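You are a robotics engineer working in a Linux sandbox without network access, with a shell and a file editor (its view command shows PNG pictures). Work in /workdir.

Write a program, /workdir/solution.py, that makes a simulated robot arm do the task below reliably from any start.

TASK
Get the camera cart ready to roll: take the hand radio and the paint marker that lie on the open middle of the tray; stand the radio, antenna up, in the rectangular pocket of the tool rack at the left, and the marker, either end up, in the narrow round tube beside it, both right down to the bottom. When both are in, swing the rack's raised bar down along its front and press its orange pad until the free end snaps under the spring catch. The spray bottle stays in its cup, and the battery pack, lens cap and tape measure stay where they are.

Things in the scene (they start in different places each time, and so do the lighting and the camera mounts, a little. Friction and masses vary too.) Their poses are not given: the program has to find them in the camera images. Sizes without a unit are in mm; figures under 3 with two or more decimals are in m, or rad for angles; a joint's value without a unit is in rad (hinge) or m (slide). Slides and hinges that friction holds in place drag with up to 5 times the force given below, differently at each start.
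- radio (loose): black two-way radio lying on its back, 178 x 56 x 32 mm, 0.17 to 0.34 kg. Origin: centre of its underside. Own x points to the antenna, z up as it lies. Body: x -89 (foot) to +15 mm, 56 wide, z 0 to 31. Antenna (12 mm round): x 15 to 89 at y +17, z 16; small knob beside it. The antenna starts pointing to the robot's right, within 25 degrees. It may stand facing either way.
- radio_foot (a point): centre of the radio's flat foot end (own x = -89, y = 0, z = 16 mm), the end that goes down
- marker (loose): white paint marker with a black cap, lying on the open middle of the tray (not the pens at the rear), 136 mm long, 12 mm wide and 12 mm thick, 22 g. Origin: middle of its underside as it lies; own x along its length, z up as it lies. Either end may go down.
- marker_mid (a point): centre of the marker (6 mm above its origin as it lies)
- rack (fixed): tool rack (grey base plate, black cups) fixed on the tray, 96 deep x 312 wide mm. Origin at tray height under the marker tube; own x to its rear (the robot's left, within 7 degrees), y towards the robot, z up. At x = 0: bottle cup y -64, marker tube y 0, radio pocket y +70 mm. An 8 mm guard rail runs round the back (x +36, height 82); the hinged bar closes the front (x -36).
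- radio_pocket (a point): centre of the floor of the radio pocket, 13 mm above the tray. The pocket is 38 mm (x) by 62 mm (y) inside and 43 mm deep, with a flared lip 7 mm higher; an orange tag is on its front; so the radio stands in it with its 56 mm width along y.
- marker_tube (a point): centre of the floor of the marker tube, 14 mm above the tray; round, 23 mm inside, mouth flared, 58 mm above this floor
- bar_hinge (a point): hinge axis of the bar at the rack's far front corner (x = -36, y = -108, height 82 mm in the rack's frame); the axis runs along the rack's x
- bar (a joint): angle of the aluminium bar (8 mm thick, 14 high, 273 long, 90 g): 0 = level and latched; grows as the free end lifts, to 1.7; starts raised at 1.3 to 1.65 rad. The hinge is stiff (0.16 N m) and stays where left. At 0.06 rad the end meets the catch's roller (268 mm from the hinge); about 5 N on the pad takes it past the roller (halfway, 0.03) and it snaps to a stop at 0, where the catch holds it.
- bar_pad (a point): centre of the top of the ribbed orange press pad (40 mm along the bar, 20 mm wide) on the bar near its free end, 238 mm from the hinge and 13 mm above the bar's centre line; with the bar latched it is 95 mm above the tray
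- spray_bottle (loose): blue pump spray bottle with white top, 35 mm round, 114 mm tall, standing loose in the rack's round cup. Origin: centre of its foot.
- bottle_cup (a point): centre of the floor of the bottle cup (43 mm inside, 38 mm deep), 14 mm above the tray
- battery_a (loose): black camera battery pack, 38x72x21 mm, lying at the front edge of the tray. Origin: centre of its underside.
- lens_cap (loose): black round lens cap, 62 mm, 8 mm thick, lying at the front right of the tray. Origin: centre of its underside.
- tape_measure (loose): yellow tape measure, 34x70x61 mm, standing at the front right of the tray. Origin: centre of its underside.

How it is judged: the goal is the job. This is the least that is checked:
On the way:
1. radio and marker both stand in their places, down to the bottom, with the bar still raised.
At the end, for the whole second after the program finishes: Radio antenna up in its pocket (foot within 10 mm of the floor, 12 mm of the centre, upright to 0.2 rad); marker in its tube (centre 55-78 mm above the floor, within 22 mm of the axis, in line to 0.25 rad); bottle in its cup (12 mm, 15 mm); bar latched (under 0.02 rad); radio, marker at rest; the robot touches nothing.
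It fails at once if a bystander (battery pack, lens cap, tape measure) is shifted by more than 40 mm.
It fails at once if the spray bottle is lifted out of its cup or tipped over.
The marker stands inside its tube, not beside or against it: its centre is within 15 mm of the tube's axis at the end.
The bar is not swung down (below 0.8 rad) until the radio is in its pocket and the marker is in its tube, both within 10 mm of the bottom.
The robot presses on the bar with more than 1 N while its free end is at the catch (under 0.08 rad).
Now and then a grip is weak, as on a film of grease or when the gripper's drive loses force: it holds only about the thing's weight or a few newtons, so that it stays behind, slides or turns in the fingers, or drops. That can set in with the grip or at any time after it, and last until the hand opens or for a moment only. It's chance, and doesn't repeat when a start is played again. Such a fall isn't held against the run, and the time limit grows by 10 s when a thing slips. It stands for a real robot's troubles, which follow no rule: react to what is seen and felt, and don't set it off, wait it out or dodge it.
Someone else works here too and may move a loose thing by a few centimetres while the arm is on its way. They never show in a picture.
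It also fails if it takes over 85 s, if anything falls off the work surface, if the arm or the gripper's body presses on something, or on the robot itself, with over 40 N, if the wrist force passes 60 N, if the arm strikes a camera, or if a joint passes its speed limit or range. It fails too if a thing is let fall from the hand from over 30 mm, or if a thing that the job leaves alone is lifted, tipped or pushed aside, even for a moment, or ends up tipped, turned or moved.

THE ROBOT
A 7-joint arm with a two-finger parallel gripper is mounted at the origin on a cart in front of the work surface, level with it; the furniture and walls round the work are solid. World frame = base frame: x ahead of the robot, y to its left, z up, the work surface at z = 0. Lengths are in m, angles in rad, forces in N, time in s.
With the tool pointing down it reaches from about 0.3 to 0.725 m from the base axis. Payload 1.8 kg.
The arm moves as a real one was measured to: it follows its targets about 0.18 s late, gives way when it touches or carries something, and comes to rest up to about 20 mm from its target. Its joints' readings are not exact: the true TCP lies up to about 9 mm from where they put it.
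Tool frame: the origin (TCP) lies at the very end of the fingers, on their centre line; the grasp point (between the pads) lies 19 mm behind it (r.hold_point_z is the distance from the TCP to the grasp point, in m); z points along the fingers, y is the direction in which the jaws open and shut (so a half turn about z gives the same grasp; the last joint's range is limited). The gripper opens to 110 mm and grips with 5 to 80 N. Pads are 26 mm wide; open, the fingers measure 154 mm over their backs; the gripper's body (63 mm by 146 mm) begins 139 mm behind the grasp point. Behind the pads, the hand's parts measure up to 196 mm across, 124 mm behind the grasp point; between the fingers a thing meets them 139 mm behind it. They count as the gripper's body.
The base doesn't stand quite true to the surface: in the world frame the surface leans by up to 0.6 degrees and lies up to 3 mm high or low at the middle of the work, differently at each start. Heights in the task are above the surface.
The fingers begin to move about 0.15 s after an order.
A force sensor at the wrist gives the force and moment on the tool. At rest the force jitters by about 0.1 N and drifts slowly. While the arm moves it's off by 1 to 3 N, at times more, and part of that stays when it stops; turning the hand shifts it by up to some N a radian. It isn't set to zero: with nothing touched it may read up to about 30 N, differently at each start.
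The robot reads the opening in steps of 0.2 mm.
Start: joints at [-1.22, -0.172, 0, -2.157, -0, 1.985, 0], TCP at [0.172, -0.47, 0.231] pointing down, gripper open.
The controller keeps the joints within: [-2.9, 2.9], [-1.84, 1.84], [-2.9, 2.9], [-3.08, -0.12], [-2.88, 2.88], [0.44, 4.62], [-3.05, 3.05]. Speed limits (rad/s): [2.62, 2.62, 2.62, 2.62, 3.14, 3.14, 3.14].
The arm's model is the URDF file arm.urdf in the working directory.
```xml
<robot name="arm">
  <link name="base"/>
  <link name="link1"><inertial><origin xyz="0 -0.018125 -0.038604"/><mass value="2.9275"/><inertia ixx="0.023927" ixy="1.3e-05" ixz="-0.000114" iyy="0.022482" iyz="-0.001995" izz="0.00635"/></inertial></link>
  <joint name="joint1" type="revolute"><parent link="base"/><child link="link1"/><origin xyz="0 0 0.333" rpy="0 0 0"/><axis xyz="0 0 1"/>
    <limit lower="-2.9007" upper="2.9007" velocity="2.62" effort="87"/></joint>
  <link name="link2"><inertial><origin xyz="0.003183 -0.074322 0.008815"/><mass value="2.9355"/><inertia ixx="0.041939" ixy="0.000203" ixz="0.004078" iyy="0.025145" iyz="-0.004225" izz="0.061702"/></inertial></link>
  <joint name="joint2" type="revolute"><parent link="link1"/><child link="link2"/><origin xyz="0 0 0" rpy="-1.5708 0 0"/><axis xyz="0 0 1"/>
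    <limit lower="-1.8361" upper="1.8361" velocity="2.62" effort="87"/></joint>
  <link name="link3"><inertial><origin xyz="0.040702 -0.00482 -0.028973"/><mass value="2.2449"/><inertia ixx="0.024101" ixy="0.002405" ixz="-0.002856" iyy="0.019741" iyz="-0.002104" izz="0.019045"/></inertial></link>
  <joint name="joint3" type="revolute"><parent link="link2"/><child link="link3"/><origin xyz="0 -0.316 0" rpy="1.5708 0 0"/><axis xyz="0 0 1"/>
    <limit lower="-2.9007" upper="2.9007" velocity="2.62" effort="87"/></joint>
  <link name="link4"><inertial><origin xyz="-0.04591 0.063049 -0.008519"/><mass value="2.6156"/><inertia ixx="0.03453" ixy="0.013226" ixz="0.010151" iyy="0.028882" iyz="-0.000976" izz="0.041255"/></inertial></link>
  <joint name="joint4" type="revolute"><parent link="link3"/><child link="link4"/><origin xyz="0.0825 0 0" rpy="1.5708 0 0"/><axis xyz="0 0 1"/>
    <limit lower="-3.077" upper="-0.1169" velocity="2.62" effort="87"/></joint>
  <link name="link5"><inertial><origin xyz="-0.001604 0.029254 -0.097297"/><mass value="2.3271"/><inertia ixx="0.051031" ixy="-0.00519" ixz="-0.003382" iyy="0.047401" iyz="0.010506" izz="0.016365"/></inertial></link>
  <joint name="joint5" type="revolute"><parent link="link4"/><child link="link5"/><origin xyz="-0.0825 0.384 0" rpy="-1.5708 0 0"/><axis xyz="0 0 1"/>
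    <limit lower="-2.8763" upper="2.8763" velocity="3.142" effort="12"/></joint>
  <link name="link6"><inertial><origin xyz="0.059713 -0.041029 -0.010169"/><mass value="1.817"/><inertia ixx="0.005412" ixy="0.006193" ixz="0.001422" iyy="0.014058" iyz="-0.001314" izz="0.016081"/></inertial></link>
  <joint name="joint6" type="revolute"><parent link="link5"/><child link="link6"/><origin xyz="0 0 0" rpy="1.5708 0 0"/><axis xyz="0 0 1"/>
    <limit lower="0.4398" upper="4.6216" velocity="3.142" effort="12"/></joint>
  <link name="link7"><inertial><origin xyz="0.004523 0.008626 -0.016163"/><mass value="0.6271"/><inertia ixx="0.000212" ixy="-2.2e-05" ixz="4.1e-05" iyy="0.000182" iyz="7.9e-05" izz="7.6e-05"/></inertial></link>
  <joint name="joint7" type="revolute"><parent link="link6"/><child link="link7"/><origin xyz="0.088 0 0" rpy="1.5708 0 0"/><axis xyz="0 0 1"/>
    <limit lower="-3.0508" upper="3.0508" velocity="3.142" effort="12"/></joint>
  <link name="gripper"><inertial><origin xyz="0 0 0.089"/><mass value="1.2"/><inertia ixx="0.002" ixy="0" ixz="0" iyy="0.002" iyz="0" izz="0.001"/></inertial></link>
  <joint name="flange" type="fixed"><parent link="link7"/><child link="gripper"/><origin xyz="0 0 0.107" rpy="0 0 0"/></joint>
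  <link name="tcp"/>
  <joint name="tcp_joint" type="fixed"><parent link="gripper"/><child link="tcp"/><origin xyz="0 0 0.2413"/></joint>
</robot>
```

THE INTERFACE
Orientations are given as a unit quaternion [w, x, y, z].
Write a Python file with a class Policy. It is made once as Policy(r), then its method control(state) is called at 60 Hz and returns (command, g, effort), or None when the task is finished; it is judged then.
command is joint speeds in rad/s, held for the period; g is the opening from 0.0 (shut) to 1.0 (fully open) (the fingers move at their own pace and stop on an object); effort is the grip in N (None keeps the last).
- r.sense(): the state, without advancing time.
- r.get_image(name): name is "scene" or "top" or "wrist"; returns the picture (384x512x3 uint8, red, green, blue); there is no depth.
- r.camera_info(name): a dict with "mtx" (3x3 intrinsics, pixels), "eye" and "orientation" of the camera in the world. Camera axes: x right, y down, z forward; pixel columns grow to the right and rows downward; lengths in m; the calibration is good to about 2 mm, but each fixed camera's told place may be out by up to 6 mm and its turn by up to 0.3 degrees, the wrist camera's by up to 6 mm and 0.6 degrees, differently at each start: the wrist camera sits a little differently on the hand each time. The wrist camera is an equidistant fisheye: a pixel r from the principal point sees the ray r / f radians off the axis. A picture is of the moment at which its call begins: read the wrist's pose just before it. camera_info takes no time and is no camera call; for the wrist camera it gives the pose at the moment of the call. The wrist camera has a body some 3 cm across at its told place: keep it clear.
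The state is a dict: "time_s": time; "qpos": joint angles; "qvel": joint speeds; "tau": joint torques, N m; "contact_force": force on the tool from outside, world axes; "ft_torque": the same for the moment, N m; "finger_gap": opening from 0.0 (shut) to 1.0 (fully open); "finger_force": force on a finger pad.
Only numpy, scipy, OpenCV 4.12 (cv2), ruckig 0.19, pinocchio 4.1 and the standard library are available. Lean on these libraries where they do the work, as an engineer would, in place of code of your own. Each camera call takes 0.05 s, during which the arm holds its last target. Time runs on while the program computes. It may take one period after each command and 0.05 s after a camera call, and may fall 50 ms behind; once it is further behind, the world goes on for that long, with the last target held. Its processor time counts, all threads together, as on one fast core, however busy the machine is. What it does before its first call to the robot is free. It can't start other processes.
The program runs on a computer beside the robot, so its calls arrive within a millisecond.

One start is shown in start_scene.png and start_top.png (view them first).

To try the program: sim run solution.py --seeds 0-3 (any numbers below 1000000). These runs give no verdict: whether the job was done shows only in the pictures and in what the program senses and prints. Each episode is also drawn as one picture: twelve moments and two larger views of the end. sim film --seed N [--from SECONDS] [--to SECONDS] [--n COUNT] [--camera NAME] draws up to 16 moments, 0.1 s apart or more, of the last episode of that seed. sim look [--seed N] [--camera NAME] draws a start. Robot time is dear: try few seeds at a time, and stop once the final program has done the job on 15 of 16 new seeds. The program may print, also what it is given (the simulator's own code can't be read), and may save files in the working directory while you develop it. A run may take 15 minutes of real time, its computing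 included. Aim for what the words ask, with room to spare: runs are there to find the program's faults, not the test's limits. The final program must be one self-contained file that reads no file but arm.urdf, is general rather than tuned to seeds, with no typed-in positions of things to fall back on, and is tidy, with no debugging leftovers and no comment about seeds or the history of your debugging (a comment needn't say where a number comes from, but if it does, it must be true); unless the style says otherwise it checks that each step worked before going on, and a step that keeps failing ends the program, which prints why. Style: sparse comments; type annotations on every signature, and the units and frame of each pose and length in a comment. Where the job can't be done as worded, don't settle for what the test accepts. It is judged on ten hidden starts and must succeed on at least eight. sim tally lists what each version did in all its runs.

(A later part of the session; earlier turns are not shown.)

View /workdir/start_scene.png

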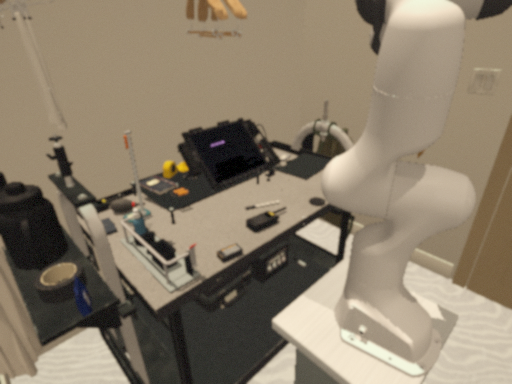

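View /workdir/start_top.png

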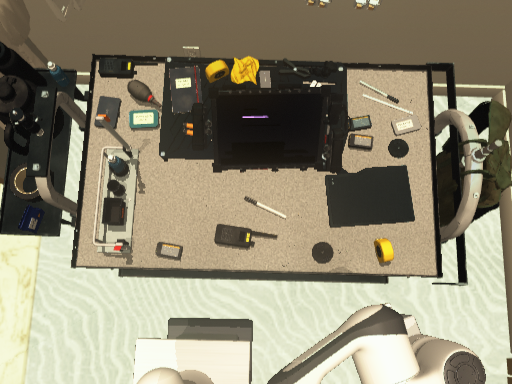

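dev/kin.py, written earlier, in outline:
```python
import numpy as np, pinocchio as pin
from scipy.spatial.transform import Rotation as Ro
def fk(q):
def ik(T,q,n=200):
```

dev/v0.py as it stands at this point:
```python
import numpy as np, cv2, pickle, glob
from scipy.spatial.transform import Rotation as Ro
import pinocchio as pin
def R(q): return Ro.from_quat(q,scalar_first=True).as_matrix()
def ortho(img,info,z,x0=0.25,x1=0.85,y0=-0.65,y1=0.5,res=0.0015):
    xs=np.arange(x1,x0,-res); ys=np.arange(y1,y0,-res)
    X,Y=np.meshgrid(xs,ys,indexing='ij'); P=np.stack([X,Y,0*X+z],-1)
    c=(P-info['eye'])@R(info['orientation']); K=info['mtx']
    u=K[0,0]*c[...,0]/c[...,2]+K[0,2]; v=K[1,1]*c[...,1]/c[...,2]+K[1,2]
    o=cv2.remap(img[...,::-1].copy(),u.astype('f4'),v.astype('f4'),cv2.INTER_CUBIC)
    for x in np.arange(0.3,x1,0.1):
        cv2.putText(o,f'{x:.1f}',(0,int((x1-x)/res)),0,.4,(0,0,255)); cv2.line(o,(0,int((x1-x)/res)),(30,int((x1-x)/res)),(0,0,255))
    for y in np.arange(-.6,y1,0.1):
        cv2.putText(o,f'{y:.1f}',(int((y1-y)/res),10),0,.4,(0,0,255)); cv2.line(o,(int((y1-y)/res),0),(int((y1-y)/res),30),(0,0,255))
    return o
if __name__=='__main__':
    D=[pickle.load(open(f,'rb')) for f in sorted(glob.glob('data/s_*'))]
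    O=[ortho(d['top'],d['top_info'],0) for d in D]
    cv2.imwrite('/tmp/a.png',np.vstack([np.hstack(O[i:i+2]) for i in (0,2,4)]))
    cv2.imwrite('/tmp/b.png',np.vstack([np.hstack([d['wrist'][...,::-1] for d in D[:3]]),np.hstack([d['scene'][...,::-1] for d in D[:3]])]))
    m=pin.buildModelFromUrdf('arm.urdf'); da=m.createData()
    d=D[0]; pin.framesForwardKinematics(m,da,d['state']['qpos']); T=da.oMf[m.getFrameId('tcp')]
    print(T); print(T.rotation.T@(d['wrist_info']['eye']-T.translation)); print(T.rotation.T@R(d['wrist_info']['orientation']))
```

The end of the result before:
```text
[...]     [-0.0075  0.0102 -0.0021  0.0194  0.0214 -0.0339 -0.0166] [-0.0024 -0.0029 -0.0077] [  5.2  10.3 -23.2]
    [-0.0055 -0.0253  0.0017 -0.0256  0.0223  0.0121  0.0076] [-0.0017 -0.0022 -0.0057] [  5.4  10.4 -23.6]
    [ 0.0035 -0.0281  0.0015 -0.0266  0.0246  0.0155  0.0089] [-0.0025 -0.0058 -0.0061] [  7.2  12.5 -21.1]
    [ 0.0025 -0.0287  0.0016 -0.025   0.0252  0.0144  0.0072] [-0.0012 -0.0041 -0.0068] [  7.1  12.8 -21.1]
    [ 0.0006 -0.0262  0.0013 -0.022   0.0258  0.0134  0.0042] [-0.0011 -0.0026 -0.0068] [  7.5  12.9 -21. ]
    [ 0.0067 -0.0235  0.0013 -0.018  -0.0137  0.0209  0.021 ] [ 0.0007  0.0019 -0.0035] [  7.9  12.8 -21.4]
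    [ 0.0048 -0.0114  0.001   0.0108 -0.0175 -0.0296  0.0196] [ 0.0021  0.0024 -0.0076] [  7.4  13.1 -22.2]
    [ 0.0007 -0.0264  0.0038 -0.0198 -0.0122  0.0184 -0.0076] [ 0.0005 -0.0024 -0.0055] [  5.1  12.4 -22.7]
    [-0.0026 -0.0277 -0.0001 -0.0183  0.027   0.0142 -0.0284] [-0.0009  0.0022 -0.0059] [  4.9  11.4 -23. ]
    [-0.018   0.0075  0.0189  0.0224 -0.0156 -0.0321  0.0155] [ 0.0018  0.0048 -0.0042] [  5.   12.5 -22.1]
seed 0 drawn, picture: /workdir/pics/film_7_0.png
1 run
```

```bash
cd /workdir; python3 -c "
import pickle,cv2,numpy as np
log,im=pickle.load(open('data/p1.pkl','rb'))
W=[i['img'][...,::-1] for i in im if i['name']=='wrist'][1:]
cv2.imwrite('/tmp/a.png',np.vstack([np.hstack(W[i:i+3]) for i in (0,3,6,9)]))
"
```

View /tmp/a.png

View /workdir/pics/film_7_0.png

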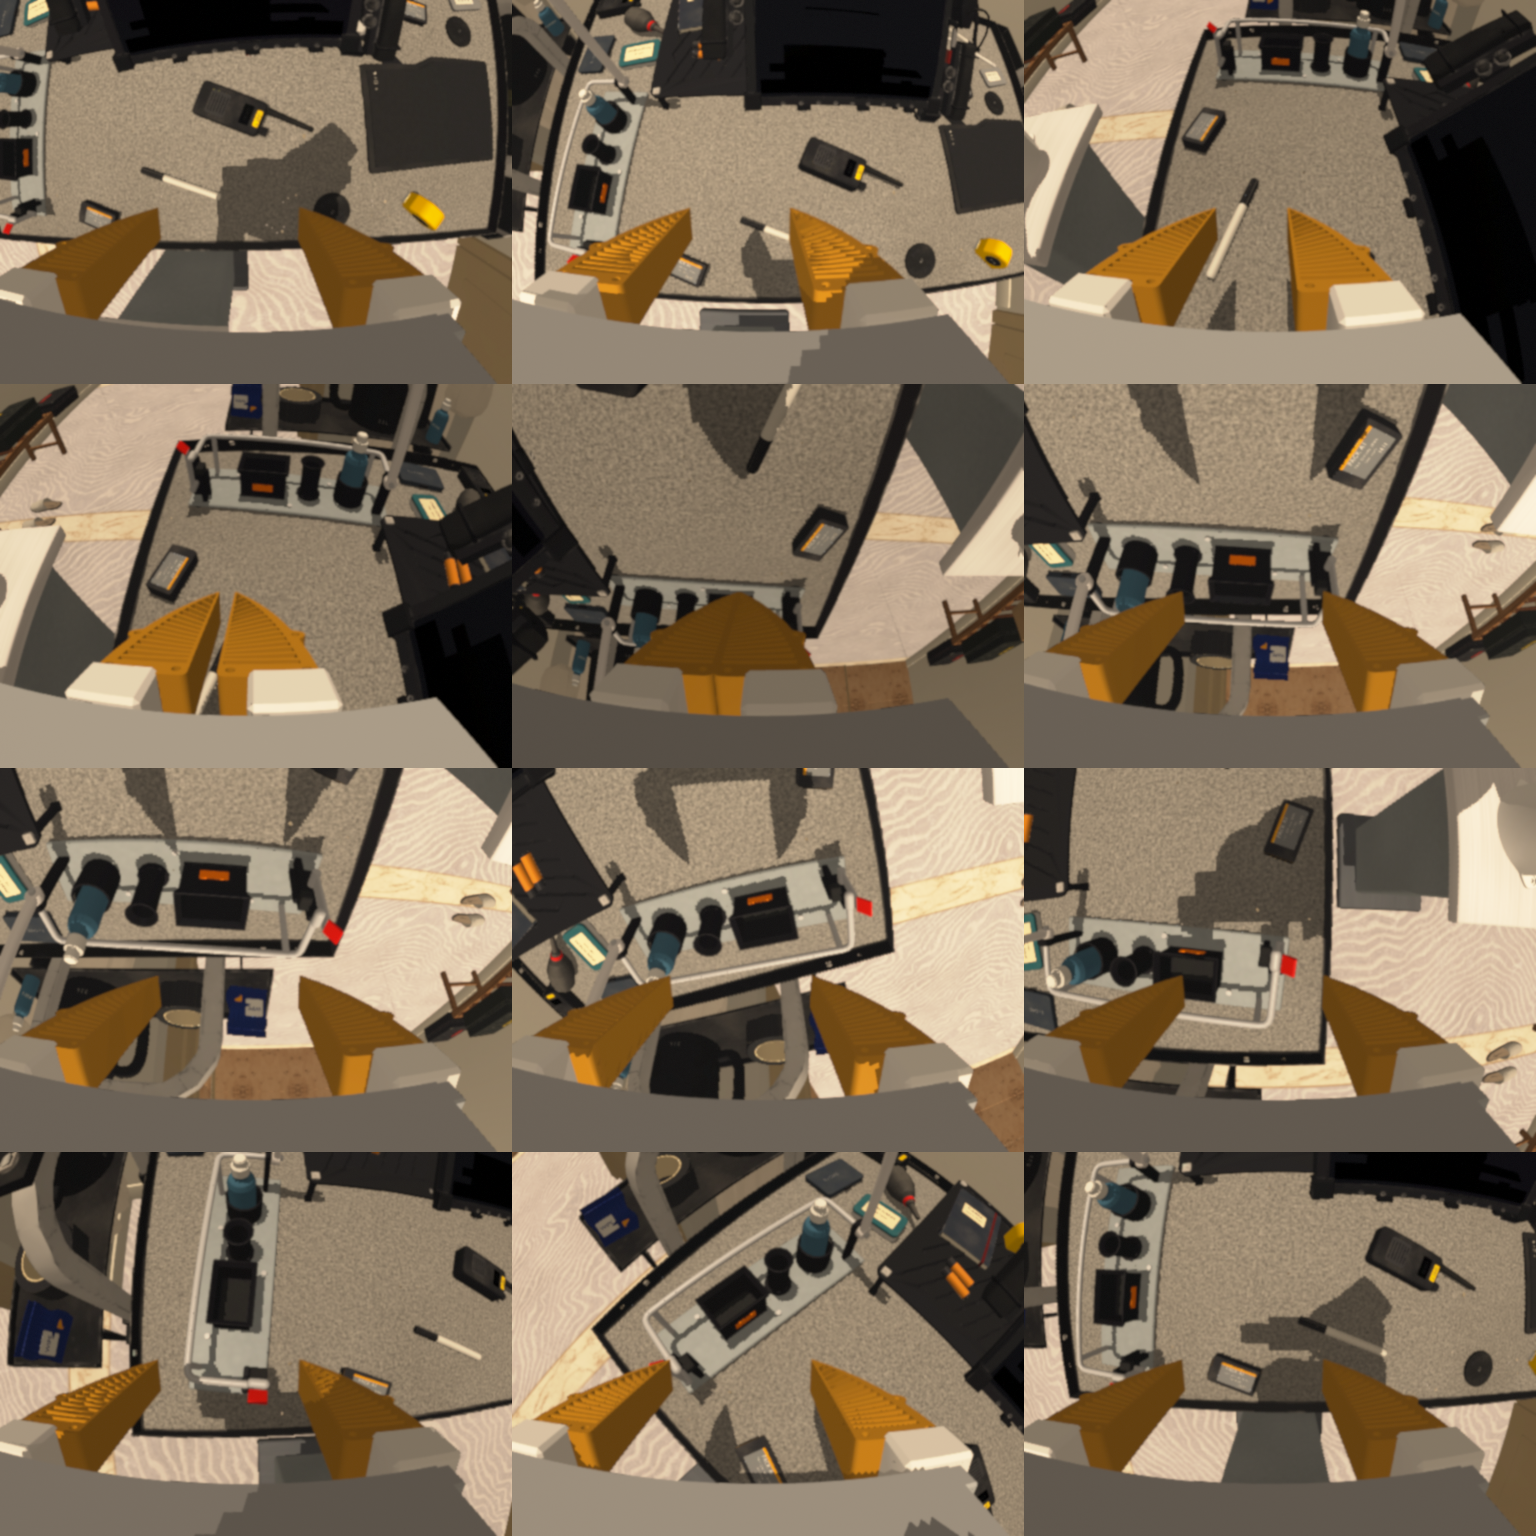

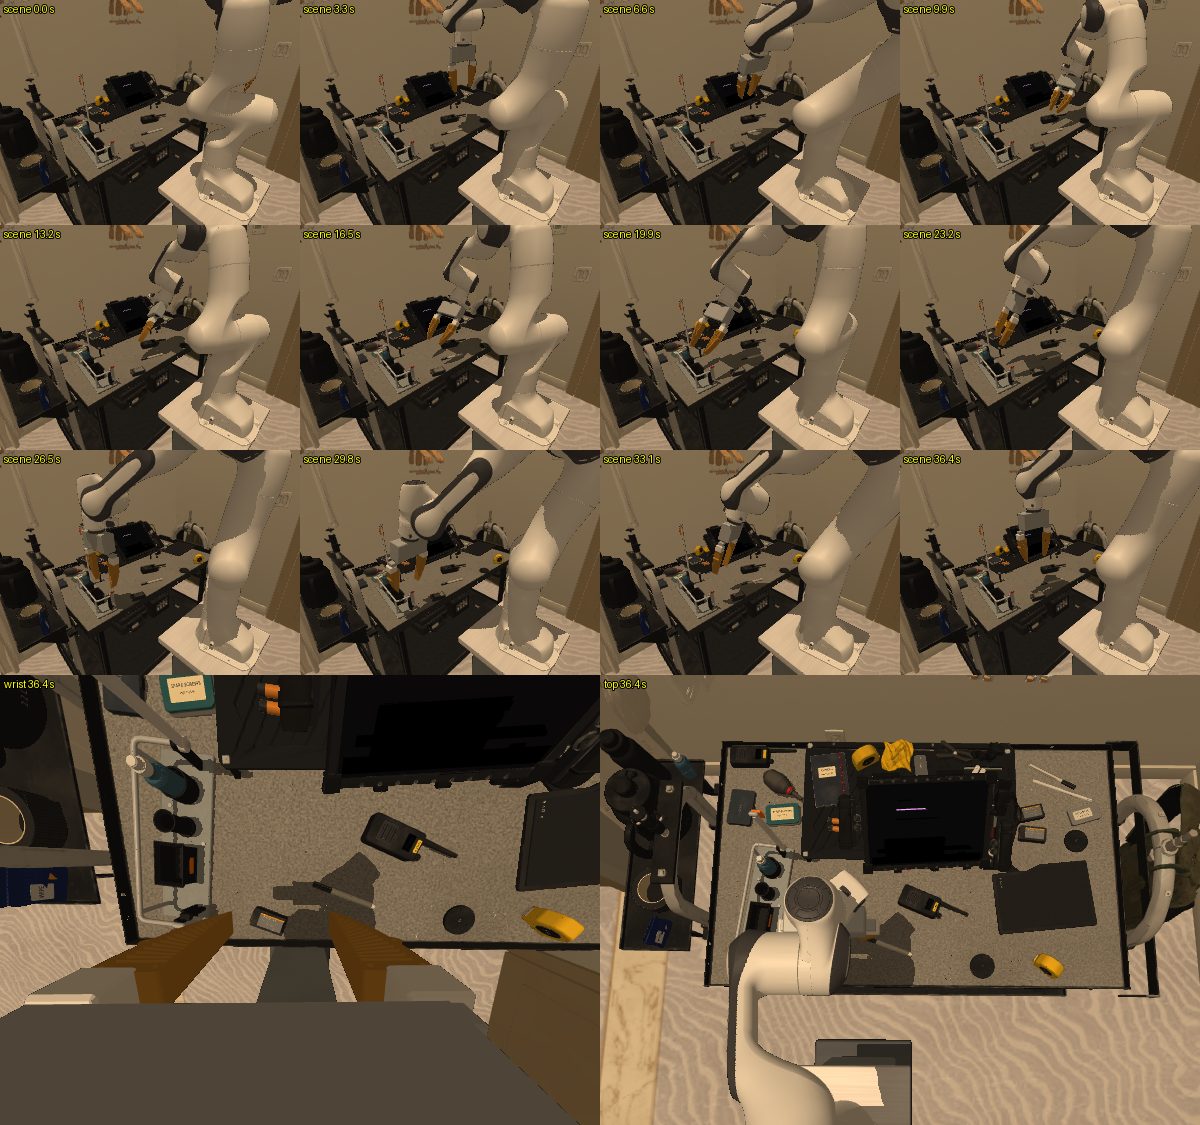

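```bash
cd /workdir; cat > dev/plot.py <<'E'
import numpy as np, cv2
def plot(rows,fn,W=1500,H=170):
    out=[]
    cols=[(200,0,0),(0,140,0),(0,0,220),(0,0,0),(180,0,180),(0,160,200),(160,160,0)]
    for name,t,Y in rows:
        Y=np.array(Y).reshape(len(t),-1); t=np.array(t); im=np.full((H,W,3),255,'u1'); lo,hi=Y.min(),Y.max()+1e-9
        X=(t-t[0])/(t[-1]-t[0])*(W-70)+60
        for s in np.arange(np.ceil(t[0]),t[-1]):
            x=int(np.interp(s,t,X)); cv2.line(im,(x,0),(x,H),(225,)*3); cv2.putText(im,str(int(s)),(x,H-2),0,.35,(0,0,0))
        if lo<0<hi: y=int(H-10-(0-lo)/(hi-lo)*(H-20)); cv2.line(im,(0,y),(W,y),(200,)*3)
        for k in range(Y.shape[1]):
            cv2.polylines(im,[np.c_[X,H-10-(Y[:,k]-lo)/(hi-lo)*(H-20)].astype('i4')],0,cols[k%7],1,cv2.LINE_AA)
        cv2.putText(im,f'{hi:.4g}',(0,12),0,.4,(0,0,0));cv2.putText(im,f'{lo:.4g}',(0,H-8),0,.4,(0,0,0));cv2.putText(im,name,(0,H//2),0,.45,(0,0,255)); im[-1]=0
        out.append(im)
    cv2.imwrite(fn,np.vstack(out))
E
python3 -c "
import sys; sys.path.insert(0,'dev')
import pickle,cv2,numpy as np
from plot import plot
log,im=pickle.load(open('data/p1.pkl','rb'))
t=np.array([l[0]['time_s'] for l in log]);q=np.array([l[0]['qpos'] for l in log]);c=np.array([l[1] for l in log]); v=np.gradient(c,axis=0)*60
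n=1100
plot([(f'j{j+1}',t[:n],np.c_[(c-q)[:n,j],v[:n,j]*.18]) for j in range(7)]+[('F',t[:n],np.array([l[0]['contact_force']-log[0][0]['contact_force'] for l in log[:n]])),('gap',t[:n],[l[0]['finger_gap'] for l in log[:n]])],'/tmp/a.png')
for j in range(7):
    a=np.gradient(v[:,j])*60; qd=np.gradient(q[:,j])*60; ok=abs(qd)>.03
    A=np.c_[qd,np.sign(qd),np.gradient(qd)*60,np.ones(len(a))][ok]; x=np.linalg.lstsq(A,(c-q)[ok,j],rcond=None)[0]; print(j,x.round(4),np.std(A@x-(c-q)[ok,j]))
W=[i['img'][...,::-1] for i in im if i['name']=='wrist'][1:]
g=lambda i:(255*(i/255.)**.6).astype('u1')
cv2.imwrite('/tmp/b.png',np.vstack([cv2.resize(g(W[6][40:240,0:380]),None,fx=4,fy=4,interpolation=cv2.INTER_CUBIC),cv2.resize(g(W[3][20:170,100:480]),None,fx=4,fy=4,interpolation=cv2.INTER_CUBIC)]))
"
```

View /tmp/a.png

View /tmp/b.png

```text
0 [ 0.1794  0.0098  0.0211 -0.0037] 0.003914279494136037
1 [ 0.236   0.0229  0.0337 -0.0071] 0.003011858262409392
2 [0. 0. 0. 0.] nan
3 [2.332e-01 2.560e-02 2.830e-02 1.000e-04] 0.005322679675475084
4 [0.1885 0.0188 0.0145 0.0039] 0.002741066658087776
5 [ 0.2112  0.0222  0.0134 -0.0061] 0.0046757671225828735
6 [ 0.2076  0.0167  0.018  -0.0043] 0.0075647345178696
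numpy/_core/_methods.py:222: RuntimeWarning: Degrees of freedom <= 0 for slice
  ret = _var(a, axis=axis, dtype=dtype, out=out, ddof=ddof,
numpy/_core/_methods.py:180: RuntimeWarning: invalid value encountered in divide
  arrmean = um.true_divide(arrmean, div, out=arrmean,
numpy/_core/_methods.py:214: RuntimeWarning: invalid value encountered in scalar divide
  ret = ret.dtype.type(ret / rcount)
```

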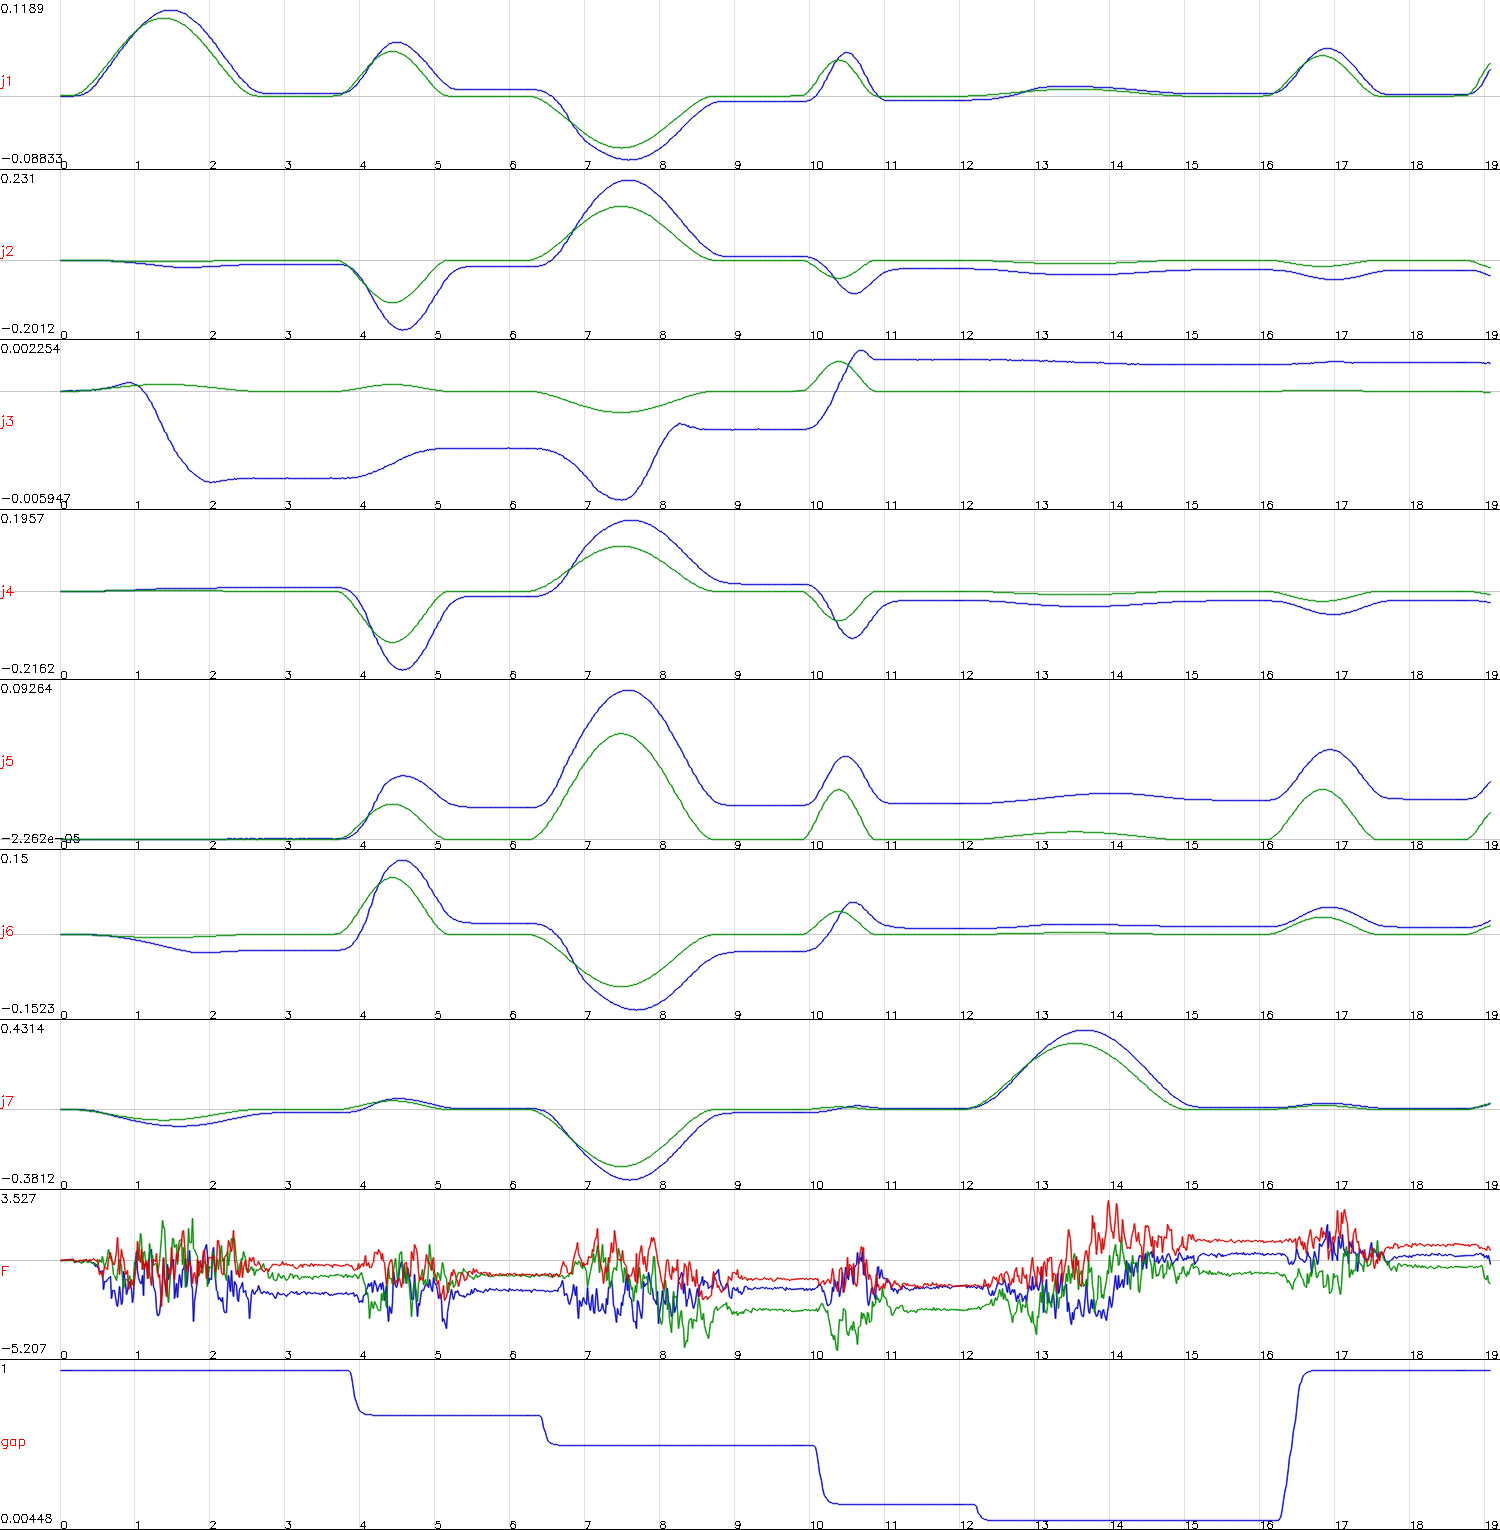

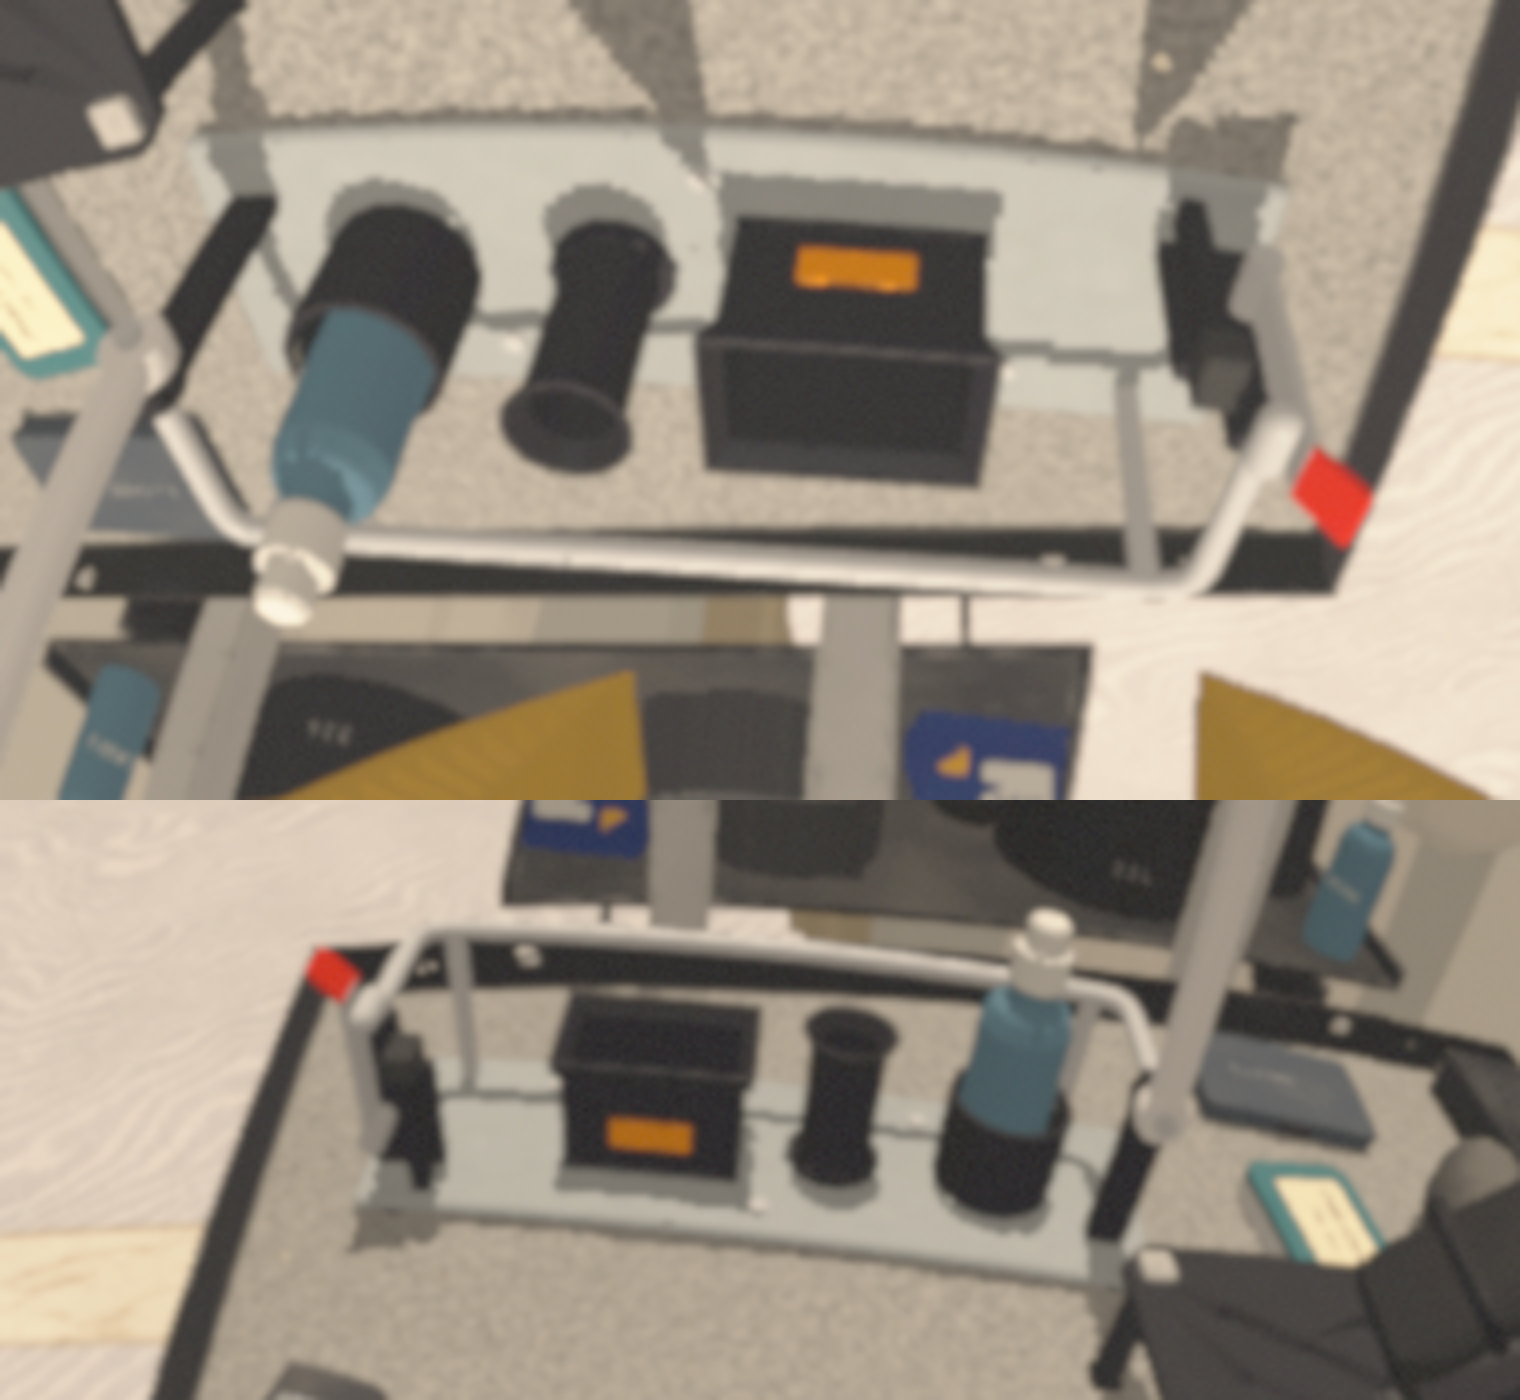

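```bash
cd /workdir; cat > dev/ident.py <<'E'
import sys; sys.path.insert(0,'dev')
import pickle,numpy as np
from kin import *
from scipy.signal import savgol_filter as sg
np.set_printoptions(precision=3,suppress=True,linewidth=150)
log,im=pickle.load(open('data/p1.pkl','rb'))
q=np.array([l[0]['qpos'] for l in log]);c=np.array([l[1] for l in log]);tau=np.array([l[0]['tau'] for l in log]);qv=np.array([l[0]['qvel'] for l in log])
qd=sg(q,11,3,1,1/60,axis=0); qdd=sg(q,15,3,2,1/60,axis=0)
for dl in range(1,9):
  A=[];b=[]
  for i in range(10,len(q)):
    J=pin.computeFrameJacobian(m,da,q[i],F,pin.LOCAL_WORLD_ALIGNED); e=c[i-dl]-q[i]
    t=pin.rnea(m,da,q[i],qd[i],qdd[i])-pin.computeGeneralizedGravity(m,da,q[i])
    Jt=J[:3].T@J[:3];Jr=J[3:].T@J[3:]
    row=np.c_[Jt@e,Jr@e,-Jt@qd[i],-Jr@qd[i],np.diag(e),-np.diag(qd[i]),-np.diag(np.sign(qd[i])),-np.eye(7),-t,-qdd[i]]
    for j in range(7):
        if abs(qd[i,j])>.03: A.append(row[j]); b.append(0)
  A=np.array(A); 
  fix=np.r_[4:11]; val=np.array([40,30,50,25,35,25,10.]); fr=np.setdiff1d(np.arange(A.shape[1]),fix)
  x=np.linalg.lstsq(A[:,fr],-A[:,fix]@val,rcond=None)[0]; print(dl,np.std(A[:,fr]@x+A[:,fix]@val),x[:4],x[4:11],x[11:18],x[18:25],x[25:])
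E
python3 dev/ident.py
python3 -c "
import pickle,cv2,numpy as np,glob
log,im=pickle.load(open('data/p1.pkl','rb'))
W=[i['img'][...,::-1] for i in im if i['name']=='wrist'][1:]
g=lambda i,f:cv2.resize((255*(i/255.)**.6).astype('u1'),None,fx=f,fy=f,interpolation=cv2.INTER_CUBIC)
D=[pickle.load(open(f,'rb'))['wrist'][...,::-1] for f in sorted(glob.glob('data/s_*'))]
cv2.imwrite('/tmp/b.png',np.vstack([g(D[0][190:340],3),g(D[2][190:340],3),np.hstack([g(W[0][70:198,120:248],4),g(W[0][50:178,190:318],4),g(W[2][165:293,160:288],4)])]))
"
```

View /tmp/b.png

```text
1 0.1587541257927142 [20.062  4.286  1.959  0.979] [6.76  6.593 0.    5.766 5.879 4.69  1.812] [0.406 0.767 0.    0.512 0.752 0.633 0.208] [-0.149 -0.265  0.     0.044  0.185 -0.138 -0.037] [0.488 0.271]
2 0.14365737963123273 [16.284  4.375  1.069  0.926] [6.179 6.188 0.    5.402 5.334 4.319 1.654] [0.393 0.75  0.    0.501 0.745 0.631 0.204] [-0.153 -0.27  -0.     0.03   0.184 -0.134 -0.036] [0.437 0.22 ]
3 0.13141064016294307 [10.652  4.211  0.006  0.825] [ 5.599  5.776 -0.     5.022  4.793  3.948  1.497] [0.378 0.73  0.    0.496 0.734 0.625 0.199] [-0.156 -0.27  -0.     0.012  0.181 -0.131 -0.035] [0.386 0.171]
4 0.12174509248702986 [ 3.433  3.709 -1.106  0.674] [ 5.02   5.356 -0.     4.63   4.257  3.578  1.343] [0.363 0.705 0.    0.496 0.716 0.614 0.19 ] [-0.159 -0.264  0.    -0.009  0.175 -0.129 -0.035] [0.335 0.127]
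5 0.11424168624634681 [-4.626  2.903 -2.104  0.496] [4.438 4.929 0.    4.226 3.726 3.204 1.19 ] [ 0.348  0.677 -0.     0.501  0.692  0.599  0.179] [-0.159 -0.255  0.    -0.032  0.167 -0.129 -0.034] [0.286 0.087]
6 0.1085242438164525 [-12.51    1.986  -2.847   0.33 ] [3.853 4.493 0.    3.816 3.192 2.826 1.037] [0.334 0.649 0.    0.508 0.667 0.582 0.168] [-0.159 -0.244 -0.    -0.054  0.159 -0.129 -0.034] [0.241 0.054]
7 0.10441825391889607 [-19.431   1.189  -3.275   0.208] [ 3.26   4.049 -0.     3.401  2.649  2.44   0.882] [0.321 0.625 0.    0.514 0.645 0.568 0.158] [-0.158 -0.235 -0.    -0.074  0.152 -0.129 -0.033] [0.202 0.026]
8 0.1018851360700653 [-25.092   0.619  -3.408   0.133] [2.66  3.599 0.    2.983 2.093 2.046 0.724] [ 0.309  0.605 -0.     0.517  0.628  0.557  0.151] [-0.156 -0.227  0.    -0.09   0.146 -0.129 -0.033] [0.169 0.002]
```

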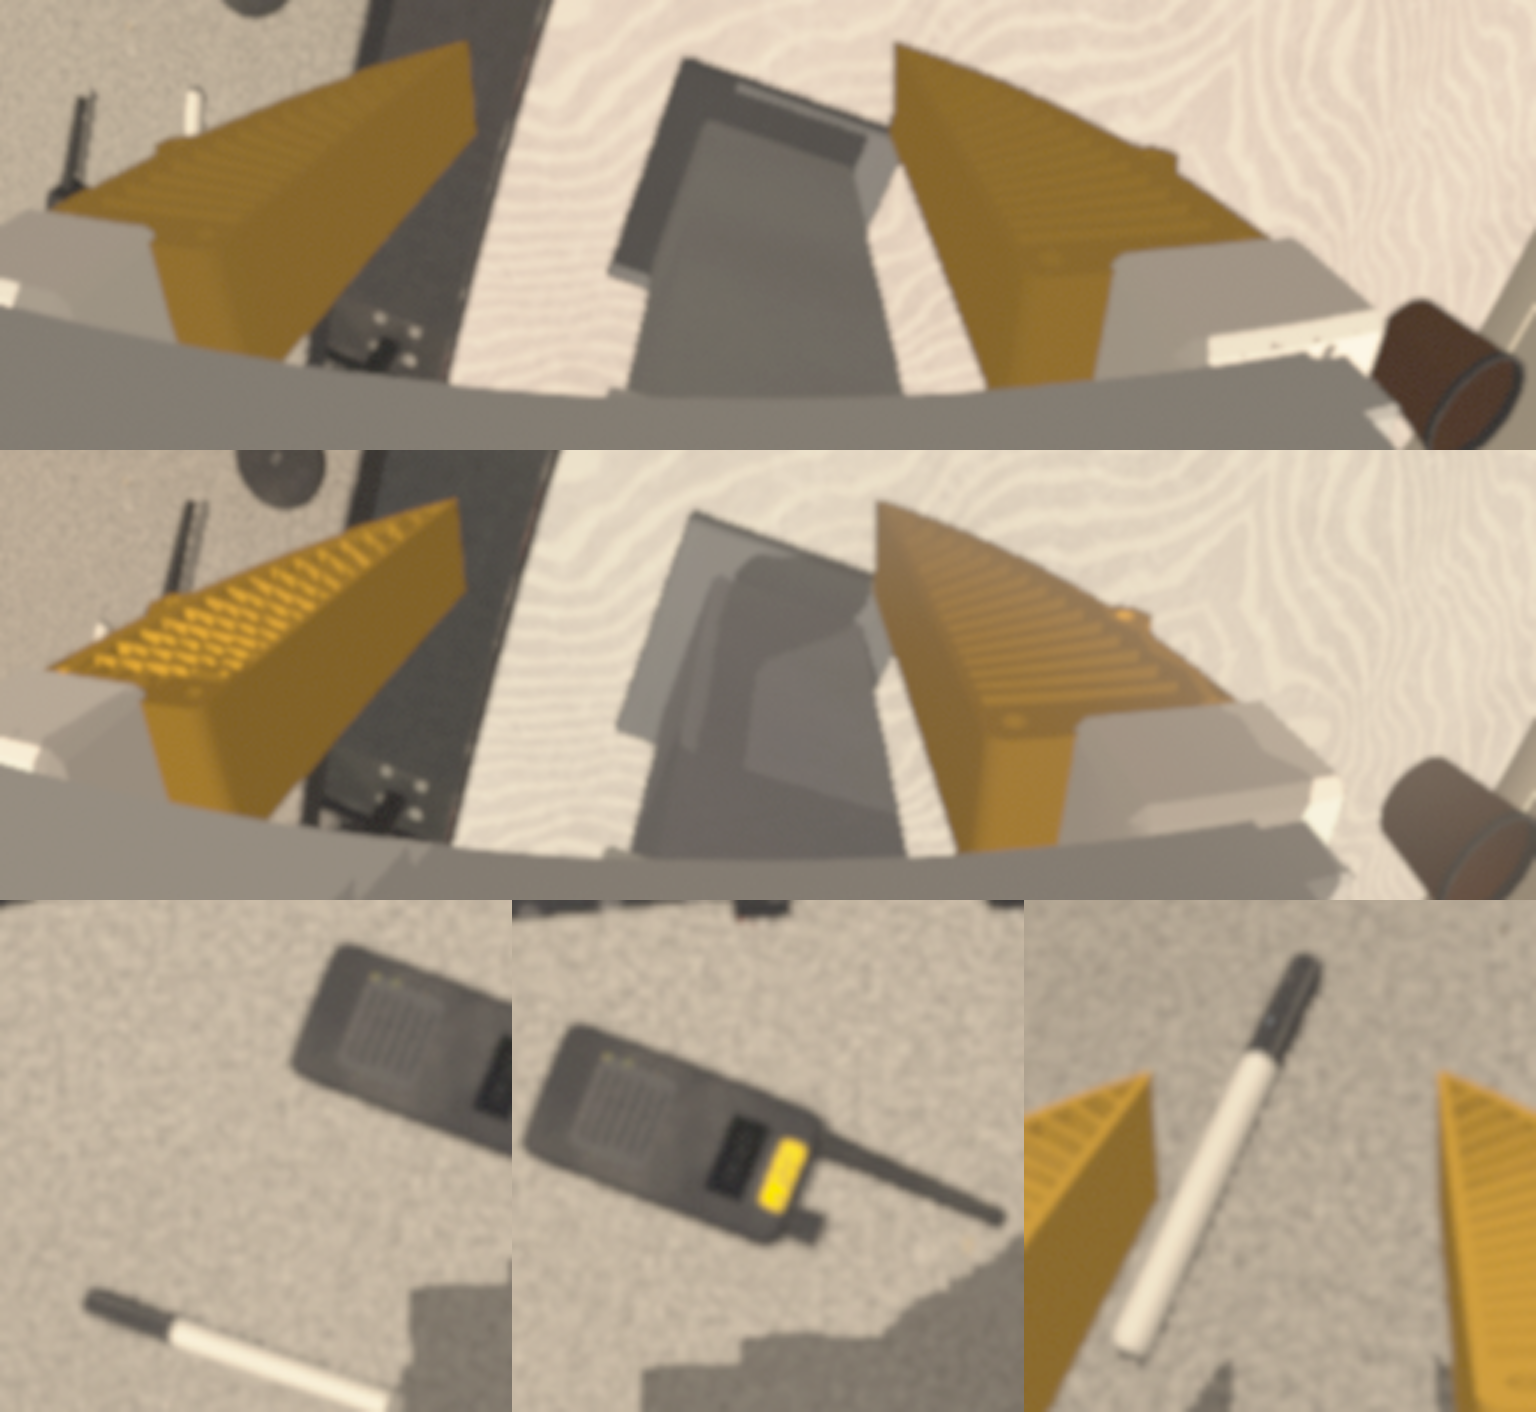

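```bash
cd /workdir; cat > dev/probe2.py <<'E'
import sys; sys.path.insert(0,'/workdir/dev')
import numpy as np, pickle, time
from collections import deque
from kin import *
FR=np.array([.010,.022,.012,.022,.019,.021,.017]); LAG=np.array([.18,.23,.2,.23,.19,.21,.2])
class Policy:
    def __init__(s,r):
        s.r=r; s.st=r.sense(); s.qt=s.st['qpos'].copy(); s.ref=s.qt.copy(); s.g=1.0; s.log=[]; s.im=[]; s.gen=s.run()
        s.h=deque([s.ref]*8,8); s.I=np.zeros(7); s.par=(1,4,.7); s.fr=np.zeros(7)
    def control(s,st):
        s.st=st
        return next(s.gen,None)
    def step(s,q):
        kp,ki,kf=s.par
        v=(q-s.ref)*60; s.ref=q; s.h.append(q); ex=np.mean(s.h,0)*0+s.h[0]; e=ex-s.st['qpos']
        s.I+=ki*np.clip(e,-.01,.01)/60
        s.fr=np.clip(s.fr+v/60/.002,-1,1)
        t=q+(LAG-7/60)*v+kf*FR*s.fr+kp*e+s.I
        c=(t-s.qt)*60; s.qt=t; s.log.append((s.st,ex.copy(),t)); yield c,s.g,20.
    def go(s,q,T,wait=1.0):
        q0=s.ref.copy(); n=int(T*60)
        for i in range(1,n+1):
            u=i/n; yield from s.step(q0+(q-q0)*(10*u**3-15*u**4+6*u**5))
        for i in range(int(wait*60)): yield from s.step(q)
    def snap(s,names=('wrist',)):
        for n in names:
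            st=s.r.sense(); s.im.append(dict(name=n,st=st,info=s.r.camera_info(n),img=s.r.get_image(n)))
    def run(s):
        s.snap(('top','scene','wrist'))
        d=np.radians
        T=lambda p:tool(p,d(90),d(45),1)
        q,e=ik(T([.48,-.15,.15]),[-.6,.3,0,-2,0.6,2,-2.2]); yield from s.go(q,2.2); s.snap()
        for par in [(0,4,.8),(1,6,.8),(2,10,.8),(1.5,10,0)]:
            s.par=par
            for p,t in [([.48,-.15,.07],.8),([.483,-.153,.07],.3),([.48,-.15,.15],.8)]:
                q,e=ik(T(p),s.ref,10); yield from s.go(q,t,.8)
            s.snap()
        s.par=(1,6,.8); s.g=.3
        q,e=ik(T([.48,.06,.15]),s.ref,20); yield from s.go(q,1.2,.5); s.snap()
        q,e=ik(T([.48,.06,.035]),s.ref,20); yield from s.go(q,1.,.5); s.snap()
        f0=s.st['contact_force']; z=.035
        while z>-.01 and s.st['contact_force'][2]-f0[2]<5:
            z-=.02/60; yield from s.step(ik(T([.48,.06,z]),s.ref,3)[0])
        print(z,fk(s.st['qpos']).translation)
        q,e=ik(T([.48,.06,fk(s.st['qpos']).translation[2]+.001]),s.ref,20); yield from s.go(q,.1,.7); s.snap()
        q,e=ik(T([.48,.06,.1]),s.ref,20); yield from s.go(q,1.,.5)
        pickle.dump((s.log,s.im),open('data/p2.pkl','wb'))
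E
sim run dev/probe2.py --seeds 1
cat > dev/pl2.py <<'E'
import sys; sys.path.insert(0,'dev')
import pickle,numpy as np
from plot import plot
from kin import *
log,im=pickle.load(open('data/p2.pkl','rb'))
t=np.array([l[0]['time_s'] for l in log]);q=np.array([l[0]['qpos'] for l in log]);c=np.array([l[1] for l in log])
P=np.array([fk(x).translation for x in q]);C=np.array([fk(x).translation for x in c])
plot([('z',t,P[:,2]),('err',t,np.clip(P-C,-.008,.008)*1e3),('qerr',t,np.clip(q-c,-.02,.02)),('F',t,[l[0]['contact_force']-log[0][0]['contact_force'] for l in log])],'/tmp/a.png',1800,300)
E
python3 dev/pl2.py
```

View /tmp/a.png

```text
seed 1: ran (29.28 s)
  peaks (forces smoothed over 0.04 s; joint_speed as a share of its limit): {'wrist_N': 26.39, 'joint_speed': 0.77}
  printed:
    0.0043333333333333 [0.48028518 0.06027354 0.00691578]
seed 1 drawn, picture: /workdir/pics/film_8_1.png
1 run
```

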